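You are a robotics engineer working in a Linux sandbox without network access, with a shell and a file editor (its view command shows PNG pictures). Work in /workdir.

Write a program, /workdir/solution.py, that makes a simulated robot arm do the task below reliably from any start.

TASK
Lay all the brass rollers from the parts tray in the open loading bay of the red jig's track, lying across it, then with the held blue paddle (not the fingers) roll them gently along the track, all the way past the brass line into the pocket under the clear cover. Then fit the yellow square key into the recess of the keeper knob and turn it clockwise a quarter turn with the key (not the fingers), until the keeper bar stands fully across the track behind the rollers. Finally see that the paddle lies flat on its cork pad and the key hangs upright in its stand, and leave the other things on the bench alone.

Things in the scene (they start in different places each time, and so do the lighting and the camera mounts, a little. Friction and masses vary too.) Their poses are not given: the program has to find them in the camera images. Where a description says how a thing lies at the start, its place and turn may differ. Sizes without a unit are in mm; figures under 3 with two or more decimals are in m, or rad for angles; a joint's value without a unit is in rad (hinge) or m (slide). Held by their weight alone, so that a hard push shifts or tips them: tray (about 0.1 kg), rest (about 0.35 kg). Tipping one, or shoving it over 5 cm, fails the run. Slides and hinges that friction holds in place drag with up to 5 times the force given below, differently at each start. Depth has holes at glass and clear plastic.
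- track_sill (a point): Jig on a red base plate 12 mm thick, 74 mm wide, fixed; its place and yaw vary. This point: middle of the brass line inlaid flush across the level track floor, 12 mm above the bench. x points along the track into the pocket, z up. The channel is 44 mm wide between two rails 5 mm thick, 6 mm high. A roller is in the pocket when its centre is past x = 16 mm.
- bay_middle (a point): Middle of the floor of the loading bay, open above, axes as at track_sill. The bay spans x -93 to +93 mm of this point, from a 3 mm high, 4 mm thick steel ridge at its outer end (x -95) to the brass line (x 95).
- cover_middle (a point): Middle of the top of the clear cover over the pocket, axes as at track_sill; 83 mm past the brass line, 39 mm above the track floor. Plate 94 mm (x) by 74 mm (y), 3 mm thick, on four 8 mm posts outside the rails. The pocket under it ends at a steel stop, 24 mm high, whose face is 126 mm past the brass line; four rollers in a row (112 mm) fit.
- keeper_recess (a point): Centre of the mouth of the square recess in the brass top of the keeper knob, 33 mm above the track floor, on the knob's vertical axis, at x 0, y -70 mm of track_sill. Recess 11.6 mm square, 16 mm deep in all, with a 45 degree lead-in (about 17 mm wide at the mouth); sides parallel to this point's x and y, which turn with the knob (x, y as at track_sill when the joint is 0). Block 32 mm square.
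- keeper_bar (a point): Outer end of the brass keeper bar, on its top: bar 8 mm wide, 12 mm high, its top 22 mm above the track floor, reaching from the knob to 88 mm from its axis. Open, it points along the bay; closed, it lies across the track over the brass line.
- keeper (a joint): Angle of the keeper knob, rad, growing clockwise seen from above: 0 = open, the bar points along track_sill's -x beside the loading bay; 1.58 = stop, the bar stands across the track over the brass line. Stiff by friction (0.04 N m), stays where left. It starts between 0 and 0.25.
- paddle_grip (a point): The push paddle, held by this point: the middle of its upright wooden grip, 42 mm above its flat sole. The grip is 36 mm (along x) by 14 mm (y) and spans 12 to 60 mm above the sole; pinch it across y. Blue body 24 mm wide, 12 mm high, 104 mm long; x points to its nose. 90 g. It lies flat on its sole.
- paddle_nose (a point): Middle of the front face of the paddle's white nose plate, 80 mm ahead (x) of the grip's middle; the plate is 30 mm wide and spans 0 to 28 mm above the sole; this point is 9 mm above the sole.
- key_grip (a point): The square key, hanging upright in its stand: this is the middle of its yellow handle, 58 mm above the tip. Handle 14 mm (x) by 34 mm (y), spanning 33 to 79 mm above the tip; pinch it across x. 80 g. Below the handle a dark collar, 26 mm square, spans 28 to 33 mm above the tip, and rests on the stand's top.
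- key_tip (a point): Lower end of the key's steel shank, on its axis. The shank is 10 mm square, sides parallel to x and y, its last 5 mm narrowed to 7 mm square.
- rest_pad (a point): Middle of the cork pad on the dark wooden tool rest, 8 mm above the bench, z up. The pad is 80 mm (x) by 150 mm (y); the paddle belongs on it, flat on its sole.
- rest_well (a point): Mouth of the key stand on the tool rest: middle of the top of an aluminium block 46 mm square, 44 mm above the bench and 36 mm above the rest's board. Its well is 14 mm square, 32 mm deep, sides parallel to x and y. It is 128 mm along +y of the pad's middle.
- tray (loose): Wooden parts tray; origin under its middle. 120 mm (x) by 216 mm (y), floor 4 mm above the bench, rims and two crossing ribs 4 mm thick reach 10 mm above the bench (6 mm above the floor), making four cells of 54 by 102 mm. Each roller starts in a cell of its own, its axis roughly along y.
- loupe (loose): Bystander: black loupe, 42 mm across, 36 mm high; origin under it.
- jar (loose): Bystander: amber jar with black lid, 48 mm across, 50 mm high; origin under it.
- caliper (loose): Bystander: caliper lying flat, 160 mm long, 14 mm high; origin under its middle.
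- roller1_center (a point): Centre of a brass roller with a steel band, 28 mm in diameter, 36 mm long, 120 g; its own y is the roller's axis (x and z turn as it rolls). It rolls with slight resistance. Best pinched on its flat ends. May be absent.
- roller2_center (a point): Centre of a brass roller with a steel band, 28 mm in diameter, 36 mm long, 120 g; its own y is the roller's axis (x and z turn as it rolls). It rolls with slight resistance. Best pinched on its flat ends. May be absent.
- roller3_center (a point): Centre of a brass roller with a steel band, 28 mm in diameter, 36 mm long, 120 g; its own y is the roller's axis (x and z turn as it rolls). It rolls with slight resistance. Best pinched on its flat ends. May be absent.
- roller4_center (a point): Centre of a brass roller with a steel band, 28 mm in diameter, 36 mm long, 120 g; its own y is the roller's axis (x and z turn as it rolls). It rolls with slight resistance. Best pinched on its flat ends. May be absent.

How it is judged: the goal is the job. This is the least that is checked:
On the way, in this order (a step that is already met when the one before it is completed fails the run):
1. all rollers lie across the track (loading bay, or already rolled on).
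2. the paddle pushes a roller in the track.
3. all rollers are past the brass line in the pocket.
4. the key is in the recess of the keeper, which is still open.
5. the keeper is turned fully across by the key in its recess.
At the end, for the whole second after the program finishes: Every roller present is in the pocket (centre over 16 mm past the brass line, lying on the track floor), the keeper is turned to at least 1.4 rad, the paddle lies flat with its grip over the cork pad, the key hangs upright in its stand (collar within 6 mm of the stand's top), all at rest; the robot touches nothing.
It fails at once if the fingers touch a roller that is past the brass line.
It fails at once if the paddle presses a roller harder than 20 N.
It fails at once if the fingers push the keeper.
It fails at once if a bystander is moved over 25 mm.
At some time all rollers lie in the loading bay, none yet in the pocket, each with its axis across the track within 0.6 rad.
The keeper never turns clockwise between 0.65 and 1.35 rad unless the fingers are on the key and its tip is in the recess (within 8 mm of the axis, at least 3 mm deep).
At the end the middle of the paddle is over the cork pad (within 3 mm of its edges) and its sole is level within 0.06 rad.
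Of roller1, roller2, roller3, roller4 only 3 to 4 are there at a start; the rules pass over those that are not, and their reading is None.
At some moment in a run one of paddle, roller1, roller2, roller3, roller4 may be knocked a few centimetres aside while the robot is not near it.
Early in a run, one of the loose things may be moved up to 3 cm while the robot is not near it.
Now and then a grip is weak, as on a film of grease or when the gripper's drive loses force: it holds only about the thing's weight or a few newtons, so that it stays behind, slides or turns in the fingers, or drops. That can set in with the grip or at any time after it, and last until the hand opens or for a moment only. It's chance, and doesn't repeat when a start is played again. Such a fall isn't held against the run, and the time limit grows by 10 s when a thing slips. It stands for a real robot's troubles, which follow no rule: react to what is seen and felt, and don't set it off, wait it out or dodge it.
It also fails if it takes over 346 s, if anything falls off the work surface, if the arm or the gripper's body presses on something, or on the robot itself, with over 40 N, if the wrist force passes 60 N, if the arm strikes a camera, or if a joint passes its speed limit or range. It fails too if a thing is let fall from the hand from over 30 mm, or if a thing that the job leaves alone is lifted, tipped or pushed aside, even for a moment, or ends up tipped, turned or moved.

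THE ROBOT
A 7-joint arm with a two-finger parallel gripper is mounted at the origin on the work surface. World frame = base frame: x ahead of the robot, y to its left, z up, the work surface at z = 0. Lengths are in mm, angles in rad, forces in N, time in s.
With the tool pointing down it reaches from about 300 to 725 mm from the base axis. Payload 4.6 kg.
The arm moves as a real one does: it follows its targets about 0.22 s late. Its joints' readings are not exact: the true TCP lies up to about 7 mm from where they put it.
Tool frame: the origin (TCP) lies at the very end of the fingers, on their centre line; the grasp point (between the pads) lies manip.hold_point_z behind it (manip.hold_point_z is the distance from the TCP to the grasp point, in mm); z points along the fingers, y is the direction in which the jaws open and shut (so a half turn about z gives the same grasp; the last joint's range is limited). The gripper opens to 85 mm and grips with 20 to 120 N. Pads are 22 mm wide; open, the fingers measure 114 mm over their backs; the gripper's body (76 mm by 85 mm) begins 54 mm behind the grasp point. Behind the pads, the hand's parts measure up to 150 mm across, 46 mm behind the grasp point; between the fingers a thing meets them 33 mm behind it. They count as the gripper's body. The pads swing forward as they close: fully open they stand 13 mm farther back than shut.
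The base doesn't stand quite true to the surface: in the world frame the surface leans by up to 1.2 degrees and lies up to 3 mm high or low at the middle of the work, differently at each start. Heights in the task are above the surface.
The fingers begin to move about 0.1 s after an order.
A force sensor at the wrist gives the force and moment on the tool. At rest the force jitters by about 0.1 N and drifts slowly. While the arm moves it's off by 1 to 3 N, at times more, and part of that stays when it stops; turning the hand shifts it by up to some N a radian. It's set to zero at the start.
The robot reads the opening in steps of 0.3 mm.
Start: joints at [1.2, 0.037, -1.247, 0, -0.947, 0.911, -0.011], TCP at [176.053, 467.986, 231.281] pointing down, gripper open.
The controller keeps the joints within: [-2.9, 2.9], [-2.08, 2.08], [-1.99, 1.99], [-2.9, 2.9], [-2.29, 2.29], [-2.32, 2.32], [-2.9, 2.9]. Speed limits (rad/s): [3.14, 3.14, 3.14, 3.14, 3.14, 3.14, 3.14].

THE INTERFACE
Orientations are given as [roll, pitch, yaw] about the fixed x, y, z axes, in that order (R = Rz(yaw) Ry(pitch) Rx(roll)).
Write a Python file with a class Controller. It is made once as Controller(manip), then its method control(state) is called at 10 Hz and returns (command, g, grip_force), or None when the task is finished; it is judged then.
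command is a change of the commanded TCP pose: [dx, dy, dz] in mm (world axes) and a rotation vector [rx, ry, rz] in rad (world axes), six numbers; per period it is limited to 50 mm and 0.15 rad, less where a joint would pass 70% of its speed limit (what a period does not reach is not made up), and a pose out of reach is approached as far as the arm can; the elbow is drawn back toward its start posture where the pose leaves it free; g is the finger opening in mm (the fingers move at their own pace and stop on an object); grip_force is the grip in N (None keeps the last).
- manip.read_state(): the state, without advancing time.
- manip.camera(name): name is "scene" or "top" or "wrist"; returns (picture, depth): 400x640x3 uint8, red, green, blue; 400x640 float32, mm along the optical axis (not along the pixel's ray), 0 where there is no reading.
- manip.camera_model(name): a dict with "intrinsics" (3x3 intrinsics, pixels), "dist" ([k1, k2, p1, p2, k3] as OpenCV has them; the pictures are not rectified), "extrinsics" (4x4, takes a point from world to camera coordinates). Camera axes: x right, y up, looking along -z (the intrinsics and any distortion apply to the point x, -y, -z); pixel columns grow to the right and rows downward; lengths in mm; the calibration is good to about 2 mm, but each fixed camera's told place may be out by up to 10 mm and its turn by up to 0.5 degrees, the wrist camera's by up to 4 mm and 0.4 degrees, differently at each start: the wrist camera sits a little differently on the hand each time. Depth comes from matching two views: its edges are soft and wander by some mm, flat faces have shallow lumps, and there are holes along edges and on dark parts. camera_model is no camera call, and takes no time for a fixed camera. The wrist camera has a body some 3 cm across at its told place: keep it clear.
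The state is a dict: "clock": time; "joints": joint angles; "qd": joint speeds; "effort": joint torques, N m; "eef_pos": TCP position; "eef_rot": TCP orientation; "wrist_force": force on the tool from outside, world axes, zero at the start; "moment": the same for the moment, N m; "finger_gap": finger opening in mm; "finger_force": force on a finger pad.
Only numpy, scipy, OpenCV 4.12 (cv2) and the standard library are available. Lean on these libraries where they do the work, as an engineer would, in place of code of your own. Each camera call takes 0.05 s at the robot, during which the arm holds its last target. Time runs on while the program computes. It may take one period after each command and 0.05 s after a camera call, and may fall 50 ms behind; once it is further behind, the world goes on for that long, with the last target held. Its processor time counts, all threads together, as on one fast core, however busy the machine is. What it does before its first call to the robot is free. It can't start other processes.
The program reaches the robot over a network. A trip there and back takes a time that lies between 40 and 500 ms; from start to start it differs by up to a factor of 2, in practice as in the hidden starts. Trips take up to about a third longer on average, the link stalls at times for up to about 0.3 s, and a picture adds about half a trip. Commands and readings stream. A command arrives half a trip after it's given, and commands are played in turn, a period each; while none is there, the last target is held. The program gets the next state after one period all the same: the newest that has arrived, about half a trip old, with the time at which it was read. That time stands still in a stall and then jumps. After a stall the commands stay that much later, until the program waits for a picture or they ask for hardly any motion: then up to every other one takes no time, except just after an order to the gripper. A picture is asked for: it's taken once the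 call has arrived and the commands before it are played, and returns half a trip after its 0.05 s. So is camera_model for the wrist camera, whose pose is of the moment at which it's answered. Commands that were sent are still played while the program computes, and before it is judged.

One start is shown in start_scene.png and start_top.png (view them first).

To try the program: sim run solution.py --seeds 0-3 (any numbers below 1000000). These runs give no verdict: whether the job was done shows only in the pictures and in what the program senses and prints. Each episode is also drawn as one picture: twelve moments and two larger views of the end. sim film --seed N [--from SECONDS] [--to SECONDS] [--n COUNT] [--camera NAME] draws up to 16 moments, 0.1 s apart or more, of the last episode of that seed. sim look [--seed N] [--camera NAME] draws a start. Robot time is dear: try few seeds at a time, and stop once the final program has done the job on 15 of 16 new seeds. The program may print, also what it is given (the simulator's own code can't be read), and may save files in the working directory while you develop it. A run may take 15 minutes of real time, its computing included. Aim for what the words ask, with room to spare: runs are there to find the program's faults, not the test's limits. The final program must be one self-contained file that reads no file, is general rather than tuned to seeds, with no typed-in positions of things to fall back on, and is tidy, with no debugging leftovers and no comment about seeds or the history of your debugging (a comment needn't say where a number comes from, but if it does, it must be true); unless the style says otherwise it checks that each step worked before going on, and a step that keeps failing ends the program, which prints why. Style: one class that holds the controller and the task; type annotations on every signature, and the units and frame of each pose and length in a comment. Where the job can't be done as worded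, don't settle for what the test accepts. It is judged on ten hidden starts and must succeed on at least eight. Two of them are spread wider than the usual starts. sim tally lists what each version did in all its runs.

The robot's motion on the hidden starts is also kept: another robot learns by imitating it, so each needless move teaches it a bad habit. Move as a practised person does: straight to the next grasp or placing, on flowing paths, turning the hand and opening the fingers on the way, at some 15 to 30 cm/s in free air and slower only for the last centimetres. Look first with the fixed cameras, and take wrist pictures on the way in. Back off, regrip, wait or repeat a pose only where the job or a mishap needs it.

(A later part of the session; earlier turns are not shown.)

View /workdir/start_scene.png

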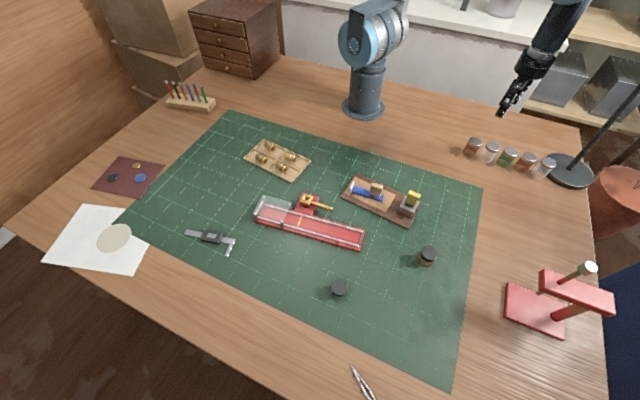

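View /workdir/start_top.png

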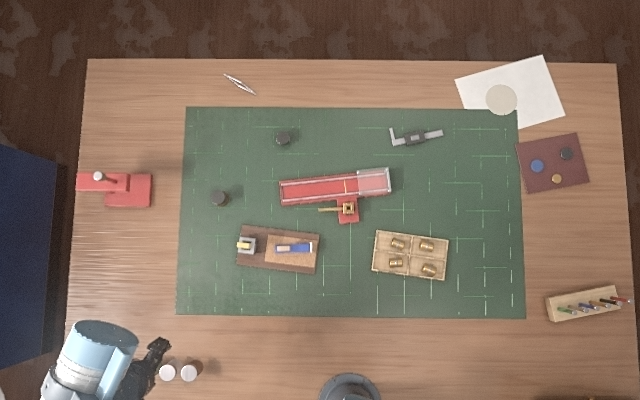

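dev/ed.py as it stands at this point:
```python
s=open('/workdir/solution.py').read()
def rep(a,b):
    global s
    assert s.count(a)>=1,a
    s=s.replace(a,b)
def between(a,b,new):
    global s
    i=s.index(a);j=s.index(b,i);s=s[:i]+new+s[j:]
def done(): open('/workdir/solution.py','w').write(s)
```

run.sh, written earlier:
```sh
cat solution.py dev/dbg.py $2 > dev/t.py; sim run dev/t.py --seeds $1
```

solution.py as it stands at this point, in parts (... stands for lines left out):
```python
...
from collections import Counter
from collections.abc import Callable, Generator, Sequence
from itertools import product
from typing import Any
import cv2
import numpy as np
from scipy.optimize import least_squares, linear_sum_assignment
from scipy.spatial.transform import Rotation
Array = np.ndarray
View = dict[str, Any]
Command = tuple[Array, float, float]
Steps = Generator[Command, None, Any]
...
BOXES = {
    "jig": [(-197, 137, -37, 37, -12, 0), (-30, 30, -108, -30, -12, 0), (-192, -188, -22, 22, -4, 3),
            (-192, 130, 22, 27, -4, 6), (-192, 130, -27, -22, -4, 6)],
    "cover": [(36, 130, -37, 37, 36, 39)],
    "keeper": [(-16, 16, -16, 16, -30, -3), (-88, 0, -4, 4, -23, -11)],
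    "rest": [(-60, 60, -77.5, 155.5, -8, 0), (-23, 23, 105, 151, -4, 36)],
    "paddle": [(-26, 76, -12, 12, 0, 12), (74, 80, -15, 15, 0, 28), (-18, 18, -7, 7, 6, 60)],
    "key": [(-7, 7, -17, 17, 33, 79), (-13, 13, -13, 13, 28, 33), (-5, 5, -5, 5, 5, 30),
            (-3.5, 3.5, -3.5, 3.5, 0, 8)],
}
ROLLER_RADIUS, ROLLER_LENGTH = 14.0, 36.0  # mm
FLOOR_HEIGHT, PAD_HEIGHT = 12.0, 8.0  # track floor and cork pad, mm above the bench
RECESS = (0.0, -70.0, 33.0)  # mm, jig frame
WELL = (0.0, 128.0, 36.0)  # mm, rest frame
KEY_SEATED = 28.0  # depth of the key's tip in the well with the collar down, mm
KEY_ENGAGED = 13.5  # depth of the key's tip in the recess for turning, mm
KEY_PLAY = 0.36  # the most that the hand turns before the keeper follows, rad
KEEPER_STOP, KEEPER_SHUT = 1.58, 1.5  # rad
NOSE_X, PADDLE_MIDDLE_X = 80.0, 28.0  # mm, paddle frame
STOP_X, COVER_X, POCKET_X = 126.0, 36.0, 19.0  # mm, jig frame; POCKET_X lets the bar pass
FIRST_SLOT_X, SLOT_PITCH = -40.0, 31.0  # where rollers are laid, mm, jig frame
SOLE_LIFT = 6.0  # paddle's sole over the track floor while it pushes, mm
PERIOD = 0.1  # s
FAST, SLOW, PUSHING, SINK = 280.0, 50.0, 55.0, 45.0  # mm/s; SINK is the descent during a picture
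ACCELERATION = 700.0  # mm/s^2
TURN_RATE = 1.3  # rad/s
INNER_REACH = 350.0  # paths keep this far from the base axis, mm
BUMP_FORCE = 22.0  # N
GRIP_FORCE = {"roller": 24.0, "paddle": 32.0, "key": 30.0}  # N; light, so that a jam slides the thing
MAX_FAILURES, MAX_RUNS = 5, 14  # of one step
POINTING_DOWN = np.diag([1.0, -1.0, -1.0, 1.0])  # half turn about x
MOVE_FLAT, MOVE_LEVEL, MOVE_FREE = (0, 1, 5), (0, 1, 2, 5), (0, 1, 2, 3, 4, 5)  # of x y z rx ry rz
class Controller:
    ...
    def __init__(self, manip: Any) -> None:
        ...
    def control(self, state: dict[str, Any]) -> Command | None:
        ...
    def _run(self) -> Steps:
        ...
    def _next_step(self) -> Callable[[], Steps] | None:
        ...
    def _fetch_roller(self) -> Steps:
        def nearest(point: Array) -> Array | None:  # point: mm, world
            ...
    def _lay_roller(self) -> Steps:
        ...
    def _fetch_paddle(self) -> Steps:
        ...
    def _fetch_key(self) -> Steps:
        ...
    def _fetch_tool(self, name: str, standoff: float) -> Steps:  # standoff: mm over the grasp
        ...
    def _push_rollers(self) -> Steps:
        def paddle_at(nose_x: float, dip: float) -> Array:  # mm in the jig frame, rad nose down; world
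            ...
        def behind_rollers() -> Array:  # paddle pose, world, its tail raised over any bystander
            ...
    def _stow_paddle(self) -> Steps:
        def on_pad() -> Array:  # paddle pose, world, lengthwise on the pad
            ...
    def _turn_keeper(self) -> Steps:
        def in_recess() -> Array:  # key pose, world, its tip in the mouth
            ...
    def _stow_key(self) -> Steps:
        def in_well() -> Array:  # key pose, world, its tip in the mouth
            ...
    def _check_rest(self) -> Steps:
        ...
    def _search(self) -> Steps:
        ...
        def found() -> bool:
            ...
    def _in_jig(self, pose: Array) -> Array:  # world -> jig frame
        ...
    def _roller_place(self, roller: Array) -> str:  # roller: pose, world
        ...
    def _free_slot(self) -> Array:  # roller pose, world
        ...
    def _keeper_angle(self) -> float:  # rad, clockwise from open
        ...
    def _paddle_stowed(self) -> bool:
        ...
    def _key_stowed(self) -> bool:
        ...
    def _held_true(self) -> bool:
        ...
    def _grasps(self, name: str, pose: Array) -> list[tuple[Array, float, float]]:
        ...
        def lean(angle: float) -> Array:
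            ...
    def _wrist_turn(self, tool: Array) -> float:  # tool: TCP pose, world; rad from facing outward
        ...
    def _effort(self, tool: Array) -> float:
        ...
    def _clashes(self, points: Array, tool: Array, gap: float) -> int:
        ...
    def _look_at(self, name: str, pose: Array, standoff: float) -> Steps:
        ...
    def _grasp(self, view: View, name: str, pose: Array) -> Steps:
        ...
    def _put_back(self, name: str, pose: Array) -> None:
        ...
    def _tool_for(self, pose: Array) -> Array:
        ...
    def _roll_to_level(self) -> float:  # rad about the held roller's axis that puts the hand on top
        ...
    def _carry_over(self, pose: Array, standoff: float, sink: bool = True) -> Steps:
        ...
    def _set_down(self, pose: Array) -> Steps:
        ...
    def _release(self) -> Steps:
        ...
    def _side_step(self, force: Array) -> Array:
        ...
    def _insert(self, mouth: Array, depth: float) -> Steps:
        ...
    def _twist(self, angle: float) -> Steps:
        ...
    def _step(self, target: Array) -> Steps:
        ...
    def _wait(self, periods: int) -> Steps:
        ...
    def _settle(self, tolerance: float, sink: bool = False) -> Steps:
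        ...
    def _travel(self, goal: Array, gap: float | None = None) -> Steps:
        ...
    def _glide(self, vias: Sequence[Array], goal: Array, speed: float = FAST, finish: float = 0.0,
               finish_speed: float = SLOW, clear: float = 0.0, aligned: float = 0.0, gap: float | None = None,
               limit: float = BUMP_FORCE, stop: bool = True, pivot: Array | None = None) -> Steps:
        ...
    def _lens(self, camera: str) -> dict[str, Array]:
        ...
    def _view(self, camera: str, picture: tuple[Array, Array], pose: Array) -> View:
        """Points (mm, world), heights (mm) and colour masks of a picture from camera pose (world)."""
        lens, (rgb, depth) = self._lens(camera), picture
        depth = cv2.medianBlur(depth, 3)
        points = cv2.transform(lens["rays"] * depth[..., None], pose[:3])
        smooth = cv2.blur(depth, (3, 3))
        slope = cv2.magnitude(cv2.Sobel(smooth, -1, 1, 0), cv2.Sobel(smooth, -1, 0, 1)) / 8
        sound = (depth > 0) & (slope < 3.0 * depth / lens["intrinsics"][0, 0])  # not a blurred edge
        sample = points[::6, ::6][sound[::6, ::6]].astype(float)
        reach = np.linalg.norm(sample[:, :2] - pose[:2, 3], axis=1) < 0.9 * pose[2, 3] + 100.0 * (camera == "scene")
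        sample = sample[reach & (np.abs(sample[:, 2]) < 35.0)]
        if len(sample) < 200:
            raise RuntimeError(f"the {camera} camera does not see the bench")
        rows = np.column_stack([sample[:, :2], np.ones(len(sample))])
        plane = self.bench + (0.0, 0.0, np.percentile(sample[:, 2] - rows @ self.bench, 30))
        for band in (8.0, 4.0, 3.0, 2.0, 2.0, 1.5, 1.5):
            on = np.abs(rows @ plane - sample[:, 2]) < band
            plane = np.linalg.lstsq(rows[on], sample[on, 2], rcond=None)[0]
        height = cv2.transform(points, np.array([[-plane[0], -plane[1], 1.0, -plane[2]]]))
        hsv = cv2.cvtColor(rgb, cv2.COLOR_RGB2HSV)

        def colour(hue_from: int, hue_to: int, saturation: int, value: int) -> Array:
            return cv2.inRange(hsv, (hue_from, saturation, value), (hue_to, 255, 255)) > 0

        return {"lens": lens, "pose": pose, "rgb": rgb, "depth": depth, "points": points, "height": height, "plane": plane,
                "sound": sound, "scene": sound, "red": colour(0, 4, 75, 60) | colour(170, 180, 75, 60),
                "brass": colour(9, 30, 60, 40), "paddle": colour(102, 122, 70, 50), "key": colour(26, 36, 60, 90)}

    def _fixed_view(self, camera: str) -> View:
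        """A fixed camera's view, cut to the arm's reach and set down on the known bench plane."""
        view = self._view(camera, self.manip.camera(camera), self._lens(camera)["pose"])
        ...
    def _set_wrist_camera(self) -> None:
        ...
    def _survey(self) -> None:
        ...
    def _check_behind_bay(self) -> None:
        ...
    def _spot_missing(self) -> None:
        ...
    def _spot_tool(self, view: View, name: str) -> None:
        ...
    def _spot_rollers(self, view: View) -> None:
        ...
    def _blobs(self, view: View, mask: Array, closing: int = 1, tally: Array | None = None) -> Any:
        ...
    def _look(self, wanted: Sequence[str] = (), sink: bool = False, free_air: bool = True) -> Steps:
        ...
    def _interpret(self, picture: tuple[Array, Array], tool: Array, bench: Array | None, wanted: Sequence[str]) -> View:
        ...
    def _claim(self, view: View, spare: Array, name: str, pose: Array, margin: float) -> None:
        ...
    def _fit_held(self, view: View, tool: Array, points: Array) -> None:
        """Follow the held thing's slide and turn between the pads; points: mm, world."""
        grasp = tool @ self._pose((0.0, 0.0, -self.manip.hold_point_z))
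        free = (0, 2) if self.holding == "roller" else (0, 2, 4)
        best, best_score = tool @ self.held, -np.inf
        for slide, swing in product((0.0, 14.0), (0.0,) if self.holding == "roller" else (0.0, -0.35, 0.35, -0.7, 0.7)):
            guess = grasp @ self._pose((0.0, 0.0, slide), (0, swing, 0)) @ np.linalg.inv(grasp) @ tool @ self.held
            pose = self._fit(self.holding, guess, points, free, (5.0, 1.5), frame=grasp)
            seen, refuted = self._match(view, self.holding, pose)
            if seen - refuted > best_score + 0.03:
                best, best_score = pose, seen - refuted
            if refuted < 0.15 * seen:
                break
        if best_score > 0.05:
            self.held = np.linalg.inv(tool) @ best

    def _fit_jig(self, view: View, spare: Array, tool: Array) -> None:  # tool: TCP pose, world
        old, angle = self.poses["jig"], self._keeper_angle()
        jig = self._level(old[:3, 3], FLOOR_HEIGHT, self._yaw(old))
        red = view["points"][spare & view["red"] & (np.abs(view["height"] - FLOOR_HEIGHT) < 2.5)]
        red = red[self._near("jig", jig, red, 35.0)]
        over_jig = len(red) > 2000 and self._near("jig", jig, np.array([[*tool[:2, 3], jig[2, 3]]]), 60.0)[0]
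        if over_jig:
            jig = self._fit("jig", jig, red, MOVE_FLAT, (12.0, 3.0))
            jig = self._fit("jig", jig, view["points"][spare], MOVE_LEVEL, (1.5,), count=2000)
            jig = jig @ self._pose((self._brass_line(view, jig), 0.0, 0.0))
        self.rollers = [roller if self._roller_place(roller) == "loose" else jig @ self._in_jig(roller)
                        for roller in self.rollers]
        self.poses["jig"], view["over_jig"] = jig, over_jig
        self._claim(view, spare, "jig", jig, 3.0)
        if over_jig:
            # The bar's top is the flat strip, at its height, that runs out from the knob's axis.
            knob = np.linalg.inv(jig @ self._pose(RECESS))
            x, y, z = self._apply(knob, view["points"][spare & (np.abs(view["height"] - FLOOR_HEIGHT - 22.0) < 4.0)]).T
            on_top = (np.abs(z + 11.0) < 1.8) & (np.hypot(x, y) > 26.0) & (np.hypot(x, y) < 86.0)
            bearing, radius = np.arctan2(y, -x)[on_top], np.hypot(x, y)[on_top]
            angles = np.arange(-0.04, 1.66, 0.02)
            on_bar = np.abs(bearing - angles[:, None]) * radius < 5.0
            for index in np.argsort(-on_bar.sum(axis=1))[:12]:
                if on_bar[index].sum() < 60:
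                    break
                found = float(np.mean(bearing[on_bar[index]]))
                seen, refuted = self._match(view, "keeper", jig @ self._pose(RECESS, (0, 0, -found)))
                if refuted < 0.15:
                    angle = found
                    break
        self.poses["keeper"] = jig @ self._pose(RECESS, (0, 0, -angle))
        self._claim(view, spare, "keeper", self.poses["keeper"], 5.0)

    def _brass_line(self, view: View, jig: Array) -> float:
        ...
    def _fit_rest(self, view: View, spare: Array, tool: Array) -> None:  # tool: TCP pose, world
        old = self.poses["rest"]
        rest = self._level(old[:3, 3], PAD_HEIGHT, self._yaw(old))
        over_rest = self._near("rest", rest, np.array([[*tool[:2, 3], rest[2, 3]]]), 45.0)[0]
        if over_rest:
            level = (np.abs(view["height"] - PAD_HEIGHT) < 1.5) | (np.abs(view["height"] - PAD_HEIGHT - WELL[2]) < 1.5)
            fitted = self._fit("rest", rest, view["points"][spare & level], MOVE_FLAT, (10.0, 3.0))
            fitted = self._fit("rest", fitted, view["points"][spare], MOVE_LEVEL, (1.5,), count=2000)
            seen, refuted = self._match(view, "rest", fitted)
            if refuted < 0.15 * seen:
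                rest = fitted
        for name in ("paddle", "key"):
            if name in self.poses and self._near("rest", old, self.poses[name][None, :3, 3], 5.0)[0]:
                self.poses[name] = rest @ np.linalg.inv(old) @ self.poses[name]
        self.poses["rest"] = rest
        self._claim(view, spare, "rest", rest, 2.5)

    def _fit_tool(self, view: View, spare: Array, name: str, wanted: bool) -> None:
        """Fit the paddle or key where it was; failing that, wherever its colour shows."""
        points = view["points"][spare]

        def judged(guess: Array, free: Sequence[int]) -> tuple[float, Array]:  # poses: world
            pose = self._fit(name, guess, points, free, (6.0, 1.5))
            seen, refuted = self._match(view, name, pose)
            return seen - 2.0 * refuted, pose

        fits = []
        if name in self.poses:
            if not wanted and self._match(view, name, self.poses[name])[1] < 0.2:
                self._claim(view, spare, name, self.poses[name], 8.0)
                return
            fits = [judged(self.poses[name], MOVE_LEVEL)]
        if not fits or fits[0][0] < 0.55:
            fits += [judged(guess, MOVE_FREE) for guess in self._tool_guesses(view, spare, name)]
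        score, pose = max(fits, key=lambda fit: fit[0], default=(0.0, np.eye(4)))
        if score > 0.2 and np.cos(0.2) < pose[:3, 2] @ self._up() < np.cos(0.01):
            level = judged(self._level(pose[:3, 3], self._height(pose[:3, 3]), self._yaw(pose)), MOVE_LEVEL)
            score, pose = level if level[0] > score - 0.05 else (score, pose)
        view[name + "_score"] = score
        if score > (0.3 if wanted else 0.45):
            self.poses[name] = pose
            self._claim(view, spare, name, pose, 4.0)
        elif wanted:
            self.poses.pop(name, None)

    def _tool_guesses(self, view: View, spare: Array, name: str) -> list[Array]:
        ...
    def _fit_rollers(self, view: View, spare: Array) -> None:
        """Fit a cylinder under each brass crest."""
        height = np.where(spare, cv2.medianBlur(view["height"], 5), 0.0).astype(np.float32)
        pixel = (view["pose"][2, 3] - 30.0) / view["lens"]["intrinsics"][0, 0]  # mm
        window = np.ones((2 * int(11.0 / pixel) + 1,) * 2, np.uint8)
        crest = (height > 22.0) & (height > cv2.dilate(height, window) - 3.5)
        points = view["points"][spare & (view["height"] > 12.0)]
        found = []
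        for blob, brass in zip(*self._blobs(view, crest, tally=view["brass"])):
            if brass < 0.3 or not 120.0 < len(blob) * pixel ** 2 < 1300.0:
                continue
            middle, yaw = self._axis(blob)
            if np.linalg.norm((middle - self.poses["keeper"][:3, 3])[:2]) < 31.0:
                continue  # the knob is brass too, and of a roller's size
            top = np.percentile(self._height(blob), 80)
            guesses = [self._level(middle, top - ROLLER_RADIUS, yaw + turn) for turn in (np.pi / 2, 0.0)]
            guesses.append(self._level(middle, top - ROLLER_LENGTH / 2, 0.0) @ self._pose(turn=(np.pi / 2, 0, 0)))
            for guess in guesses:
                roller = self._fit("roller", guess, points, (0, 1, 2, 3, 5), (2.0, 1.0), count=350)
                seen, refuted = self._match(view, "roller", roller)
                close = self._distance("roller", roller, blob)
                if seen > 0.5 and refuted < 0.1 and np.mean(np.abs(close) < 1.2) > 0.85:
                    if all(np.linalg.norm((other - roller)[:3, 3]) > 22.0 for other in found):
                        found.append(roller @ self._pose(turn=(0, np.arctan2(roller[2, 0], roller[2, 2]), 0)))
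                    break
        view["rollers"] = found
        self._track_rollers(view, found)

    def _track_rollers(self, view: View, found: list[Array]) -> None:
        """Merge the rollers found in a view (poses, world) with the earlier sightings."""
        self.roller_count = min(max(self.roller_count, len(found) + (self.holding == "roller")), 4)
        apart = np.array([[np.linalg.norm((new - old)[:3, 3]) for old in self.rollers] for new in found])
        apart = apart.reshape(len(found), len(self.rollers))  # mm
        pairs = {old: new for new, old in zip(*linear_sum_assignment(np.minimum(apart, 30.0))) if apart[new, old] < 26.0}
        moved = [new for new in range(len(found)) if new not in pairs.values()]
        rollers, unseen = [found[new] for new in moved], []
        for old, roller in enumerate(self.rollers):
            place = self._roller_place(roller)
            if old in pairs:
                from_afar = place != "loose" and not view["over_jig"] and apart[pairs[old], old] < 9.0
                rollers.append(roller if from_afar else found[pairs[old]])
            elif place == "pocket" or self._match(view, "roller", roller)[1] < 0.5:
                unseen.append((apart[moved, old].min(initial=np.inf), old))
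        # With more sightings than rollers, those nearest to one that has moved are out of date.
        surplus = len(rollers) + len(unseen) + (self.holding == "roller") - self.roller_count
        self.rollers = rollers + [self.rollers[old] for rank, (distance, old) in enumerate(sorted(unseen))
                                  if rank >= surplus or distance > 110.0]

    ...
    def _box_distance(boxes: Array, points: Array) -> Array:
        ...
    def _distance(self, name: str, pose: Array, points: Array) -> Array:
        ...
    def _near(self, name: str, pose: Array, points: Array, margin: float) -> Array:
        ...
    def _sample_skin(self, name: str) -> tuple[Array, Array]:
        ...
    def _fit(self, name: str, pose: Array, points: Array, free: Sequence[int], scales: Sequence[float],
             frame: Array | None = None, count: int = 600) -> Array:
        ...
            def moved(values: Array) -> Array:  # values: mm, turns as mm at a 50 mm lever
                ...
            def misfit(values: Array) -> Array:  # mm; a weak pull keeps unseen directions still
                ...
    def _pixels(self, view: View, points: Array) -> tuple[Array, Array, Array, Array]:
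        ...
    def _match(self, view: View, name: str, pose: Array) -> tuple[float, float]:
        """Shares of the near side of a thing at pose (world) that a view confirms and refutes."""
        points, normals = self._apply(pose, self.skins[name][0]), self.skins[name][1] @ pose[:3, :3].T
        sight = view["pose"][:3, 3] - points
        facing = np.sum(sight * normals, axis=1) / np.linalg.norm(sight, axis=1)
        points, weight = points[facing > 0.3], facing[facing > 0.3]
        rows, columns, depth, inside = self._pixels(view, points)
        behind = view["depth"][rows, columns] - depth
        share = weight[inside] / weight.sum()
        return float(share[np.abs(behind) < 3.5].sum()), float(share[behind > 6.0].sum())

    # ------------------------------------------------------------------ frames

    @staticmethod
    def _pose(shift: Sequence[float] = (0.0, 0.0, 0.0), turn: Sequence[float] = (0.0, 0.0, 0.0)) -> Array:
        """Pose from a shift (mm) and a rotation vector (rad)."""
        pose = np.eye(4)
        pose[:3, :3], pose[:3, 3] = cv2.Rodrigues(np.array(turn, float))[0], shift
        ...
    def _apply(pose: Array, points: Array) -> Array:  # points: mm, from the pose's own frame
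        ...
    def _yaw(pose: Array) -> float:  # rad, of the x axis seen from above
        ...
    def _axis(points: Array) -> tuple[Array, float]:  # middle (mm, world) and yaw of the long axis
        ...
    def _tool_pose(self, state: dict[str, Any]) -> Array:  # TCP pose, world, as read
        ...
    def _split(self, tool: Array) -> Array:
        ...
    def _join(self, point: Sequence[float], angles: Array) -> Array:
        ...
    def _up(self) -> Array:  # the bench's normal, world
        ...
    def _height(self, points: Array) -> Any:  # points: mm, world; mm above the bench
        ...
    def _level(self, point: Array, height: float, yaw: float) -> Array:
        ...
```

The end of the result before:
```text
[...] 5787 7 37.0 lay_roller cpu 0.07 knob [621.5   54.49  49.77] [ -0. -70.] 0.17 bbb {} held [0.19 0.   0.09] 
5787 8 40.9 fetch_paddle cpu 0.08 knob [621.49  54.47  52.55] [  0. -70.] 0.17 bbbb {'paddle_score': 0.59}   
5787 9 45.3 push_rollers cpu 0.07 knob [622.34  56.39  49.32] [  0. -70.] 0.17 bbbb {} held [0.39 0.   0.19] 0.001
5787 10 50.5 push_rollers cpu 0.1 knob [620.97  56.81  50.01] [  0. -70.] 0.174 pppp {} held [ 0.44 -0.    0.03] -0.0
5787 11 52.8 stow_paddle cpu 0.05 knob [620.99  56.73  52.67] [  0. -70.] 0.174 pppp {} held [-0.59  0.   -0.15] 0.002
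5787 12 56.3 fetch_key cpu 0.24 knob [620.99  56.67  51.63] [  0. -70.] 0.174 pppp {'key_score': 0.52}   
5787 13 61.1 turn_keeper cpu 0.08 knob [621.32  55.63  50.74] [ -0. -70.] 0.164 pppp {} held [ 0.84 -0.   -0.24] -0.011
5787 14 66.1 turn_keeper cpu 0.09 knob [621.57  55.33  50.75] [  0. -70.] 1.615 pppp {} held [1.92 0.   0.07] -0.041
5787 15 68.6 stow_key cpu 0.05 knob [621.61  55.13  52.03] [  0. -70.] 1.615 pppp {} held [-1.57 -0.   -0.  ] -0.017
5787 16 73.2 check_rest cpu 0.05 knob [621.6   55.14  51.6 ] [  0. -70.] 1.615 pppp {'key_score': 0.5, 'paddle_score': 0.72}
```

```bash
cd /workdir; python3 - <<'E'
import sys;sys.path.insert(0,'dev')
from ed import *
between("        plane = self.bench + (0.0","            plane = np.linalg.lstsq",'''        plane = self.bench + (0.0, 0.0, np.percentile(sample[:, 2] - rows @ self.bench, 15))
        for below in (12.0, 12.0, 8.0, 6.0, 4.0, 3.0, 2.0, 2.0):  # the bench is the lowest surface
            above = sample[:, 2] - rows @ plane
            on = (above > -below) & (above < 2.0)
''')
rep('''"depth": depth, "points"''','''"depth": depth,
                "nearest": cv2.erode(depth, np.ones((5, 5), np.uint8)), "points"''')
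between("        behind = view[\"depth\"][rows, columns] - depth","    # ------------------------------------------------------------------ frames",'''        share = weight[inside] / weight.sum()
        return (float(share[np.abs(view["depth"][rows, columns] - depth) < 3.5].sum()),
                float(share[view["nearest"][rows, columns] - depth > 5.0].sum()))

''')
rep("fits[0][0] < 0.55","fits[0][0] < 0.5")
rep("seen > 0.5 and refuted < 0.1 ","seen > 0.5 and refuted < 0.06 ")
rep('''self._match(view, "roller", roller)[1] < 0.5''','''self._match(view, "roller", roller)[1] < 0.4''')
rep("self.poses[name])[1] < 0.2:","self.poses[name])[1] < 0.12:")
rep("                if refuted < 0.15:","                if refuted < 0.1:")
rep("if refuted < 0.15 * seen:\n                break","if refuted < 0.06 * seen:\n                break")
rep("if refuted < 0.15 * seen:\n                rest","if refuted < 0.08 * seen:\n                rest")
done()
E
python3 dev/rep.py 7668 4639:8,9,10,12,13,14,15,16,17 5787:8,12,16; python3 dev/off.py | cut -c1-70; sh run.sh 15-18
```

```text
7668 0 4.5 fetch_roller cpu 0.05 knob [595.59  73.5   50.61] [  0. -70.] 0.12 lll {}   
7668 1 9.0 lay_roller cpu 0.06 knob [591.82  66.97  49.  ] [ -0. -70.] 0.204 ll {} held [-0.77  0.    0.92] 
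7668 2 13.4 fetch_roller cpu 0.03 knob [591.74  67.16  48.89] [  0. -70.] 0.204 llb {}   
7668 3 18.0 lay_roller cpu 0.07 knob [591.8   67.32  49.03] [  0. -70.] 0.204 bl {} held [-0.91 -0.    0.89] 
7668 4 22.4 fetch_roller cpu 0.03 knob [591.63  67.44  49.42] [  0. -70.] 0.205 lbb {}   
7668 5 27.1 lay_roller cpu 0.1 knob [591.89  67.61  49.1 ] [  0. -70.] 0.199 bb {} held [-1.69 -0.    0.99] 
7668 6 30.7 fetch_paddle cpu 0.11 knob [591.89  67.53  50.87] [  0. -70.] 0.199 bbb {'paddle_score': 0.71}   
7668 7 34.6 push_rollers cpu 0.18 knob [592.28  66.7   49.36] [  0. -70.] 0.179 bbb {} held [0.17 0.   1.06] -0.002
7668 8 39.8 push_rollers cpu 0.06 knob [591.64  68.56  48.69] [  0. -70.] 0.207 ppp {} held [ 0.49 -0.    0.09] -0.005
7668 9 42.0 stow_paddle cpu 0.05 knob [591.64  68.47  50.95] [ -0. -70.] 0.193 ppp {} held [-0.39 -0.   -0.13] -0.002
7668 10 47.6 fetch_key cpu 0.31 knob [591.53  68.19  49.55] [ -0. -70.] 0.193 ppp {'key_score': 0.65, 'paddle_score': 0.48}   
7668 11 51.5 fetch_paddle cpu 0.06 knob [591.64  68.44  50.95] [  0. -70.] 0.193 ppp {'paddle_score': 0.7}   
7668 12 55.5 stow_paddle cpu 0.05 knob [591.63  68.47  50.93] [  0. -70.] 0.193 ppp {} held [-0.21  0.    1.07] -0.002
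7668 13 59.0 fetch_key cpu 0.26 knob [591.65  68.4   50.93] [ -0. -70.] 0.193 ppp {'key_score': 0.63}   
7668 14 63.5 turn_keeper cpu 0.1 knob [591.89  66.54  49.62] [  0. -70.] 0.203 ppp {} held [ 0.18 -0.    0.82] -0.003
7668 15 68.8 turn_keeper cpu 0.06 knob [591.31  66.9   49.15] [  0. -70.] 1.622 ppp {} held [ 1.72 -0.    0.11] -0.029
7668 16 71.5 stow_key cpu 0.04 knob [591.28  66.74  51.03] [  0. -70.] 1.622 ppp {} held [-1.37  0.   -0.01] -0.008
7668 17 76.0 check_rest cpu 0.2 knob [591.28  66.76  51.27] [ -0. -70.] 1.622 ppp {'key_score': 0.54, 'paddle_score': 0.76}   
4639 8 39.3 fetch_paddle cpu 0.05 knob [642.18   1.31  52.11] [  0. -70.] 0.206 bbbb {'paddle_score': 0.71}   
4639 9 44.5 push_rollers cpu 0.07 knob [642.49   2.18  49.38] [  0. -70.] 0.206 bbbb {} held [-0.55 -0.    0.5 ] -0.001
4639 10 49.7 push_rollers cpu 0.1 knob [641.09   3.31  49.35] [  0. -70.] 0.218 pppp {} held [ 0.38 -0.    0.05] -0.002
4639 12 56.3 fetch_key cpu 0.27 knob [641.08   3.46  52.91] [  0. -70.] 0.212 bppp {'key_score': 0.58}   
4639 13 58.3 fetch_paddle cpu 0.06 knob [641.12   3.58  51.94] [ -0. -70.] 0.212 bppp {'paddle_score': 0.75}   
4639 14 63.3 push_rollers cpu 0.07 knob [641.82   2.91  49.49] [ -0. -70.] 0.218 bppp {} held [-0.19 -0.    0.64] -0.0
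4639 15 65.9 push_rollers cpu 0.08 knob [641.13   3.16  49.39] [ -0. -70.] 0.218 pppp {} held [0.14 0.   0.03] -0.001
4639 16 69.1 stow_paddle cpu 0.04 knob [641.19   3.37  51.87] [  0. -70.] 0.212 pppp {} held [-0.14  0.   -0.1 ] -0.0
4639 17 72.7 fetch_key cpu 0.28 knob [641.13   3.27  52.85] [ -0. -70.] 0.212 pppp {'key_score': 0.62}   
5787 8 40.9 fetch_paddle cpu 0.08 knob [621.48  54.47  52.57] [  0. -70.] 0.17 bbbb {'paddle_score': 0.77}   
5787 12 56.3 fetch_key cpu 0.24 knob [620.99  56.67  51.64] [  0. -70.] 0.174 pppp {'key_score': 0.65}   
5787 16 73.2 check_rest cpu 0.05 knob [621.6   55.14  51.61] [ -0. -70.] 1.615 pppp {'key_score': 0.59, 'paddle_score': 0.77}   
0.35 [ 2.44  3.12 -0.89] 3 [671.8  -61.71] -1.74 [array([-339.,   22.]
0.36 [-0.53  0.46  2.06] 3 [664.87 -38.94] -1.58 [array([-287.,   77.]
0.34 [ 1.86 -0.47  1.75] 4 [699.99  13.38] -1.51 [array([-165.,   99.]
0.35 [0.75 0.24 4.63] 3 [685.89  -2.61] -1.75 [array([-265.,   80.])] 
0.35 [1.5  2.4  0.42] 3 [601.74  47.73] -1.77 [array([-199.,   95.])] 
0.33 [-0.8   0.71  2.06] 4 [681.21  52.22] -1.72 [array([-331.,   15.]
0.35 [-1.39  0.58  2.76] 3 [700.17  24.02] -1.75 [array([-289.,   24.]
0.33 [2.41 0.16 4.02] 3 [684.89  48.96] -1.76 [array([-187.,   85.])] 
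0.34 [-0.93  4.27  3.36] 3 [624.36  -3.43] -1.75 [array([-235.,   66.]
0.35 [1.8  2.92 1.71] 4 [674.62 -11.53] -1.63 [array([-243.,   60.])] 
0.36 [-3.02  3.55 -0.46] 4 [666.32  26.44] -1.6 [array([-191.,   91.])
0.35 [-0.25 -1.37  3.92] 3 [664.2   67.66] -1.67 [array([-226.,   74.]
0.35 [-2.31  1.3   3.65] 3 [688.67 -10.24] -1.68 [array([-263.,   29.]
0.35 [ 3.93 -0.61 -1.26] 4 [661.23 -38.34] -1.77 [array([-280.,    3.]
0.36 [ 1.68 -0.1  -0.04] 4 [667.7    9.33] -1.57 [array([-206.,  108.]
0.35 [2.3  1.31 3.26] 4 [632.8    3.86] -1.67 [array([-232.,   63.])] 
seed 15: ran (60.06 s, 0.49 s of it while the program computed)
  peaks (forces smoothed over 0.04 s; joint_speed as a share of its limit): {'wrist_N': 13.31, 'joint_speed': 0.38}
  printed:
    log 7101
    Done: rollers in the pocket, keeper shut, paddle and key put away
seed 16: ran (72.27 s, 0.92 s of it while the program computed)
  peaks (forces smoothed over 0.04 s; joint_speed as a share of its limit): {'wrist_N': 14.87, 'joint_speed': 0.56}
  printed:
    log 8228
    Done: rollers in the pocket, keeper shut, paddle and key put away
seed 17: ran (64.11 s, 0.59 s of it while the program computed)
  peaks (forces smoothed over 0.04 s; joint_speed as a share of its limit): {'wrist_N': 13.66, 'joint_speed': 0.36}
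  printed:
    log 7688
    Done: rollers in the pocket, keeper shut, paddle and key put away
seed 18: ran (60.46 s, 0.57 s of it while the program computed)
  peaks (forces smoothed over 0.04 s; joint_speed as a share of its limit): {'wrist_N': 14.66, 'joint_speed': 0.39}
  printed:
    log 6565
    Done: rollers in the pocket, keeper shut, paddle and key put away
seed 15 drawn, picture: /workdir/pics/film_33_15.png
seed 16 drawn, picture: /workdir/pics/film_33_16.png
seed 17 drawn, picture: /workdir/pics/film_33_17.png
seed 18 drawn, picture: /workdir/pics/film_33_18.png
4 run
```

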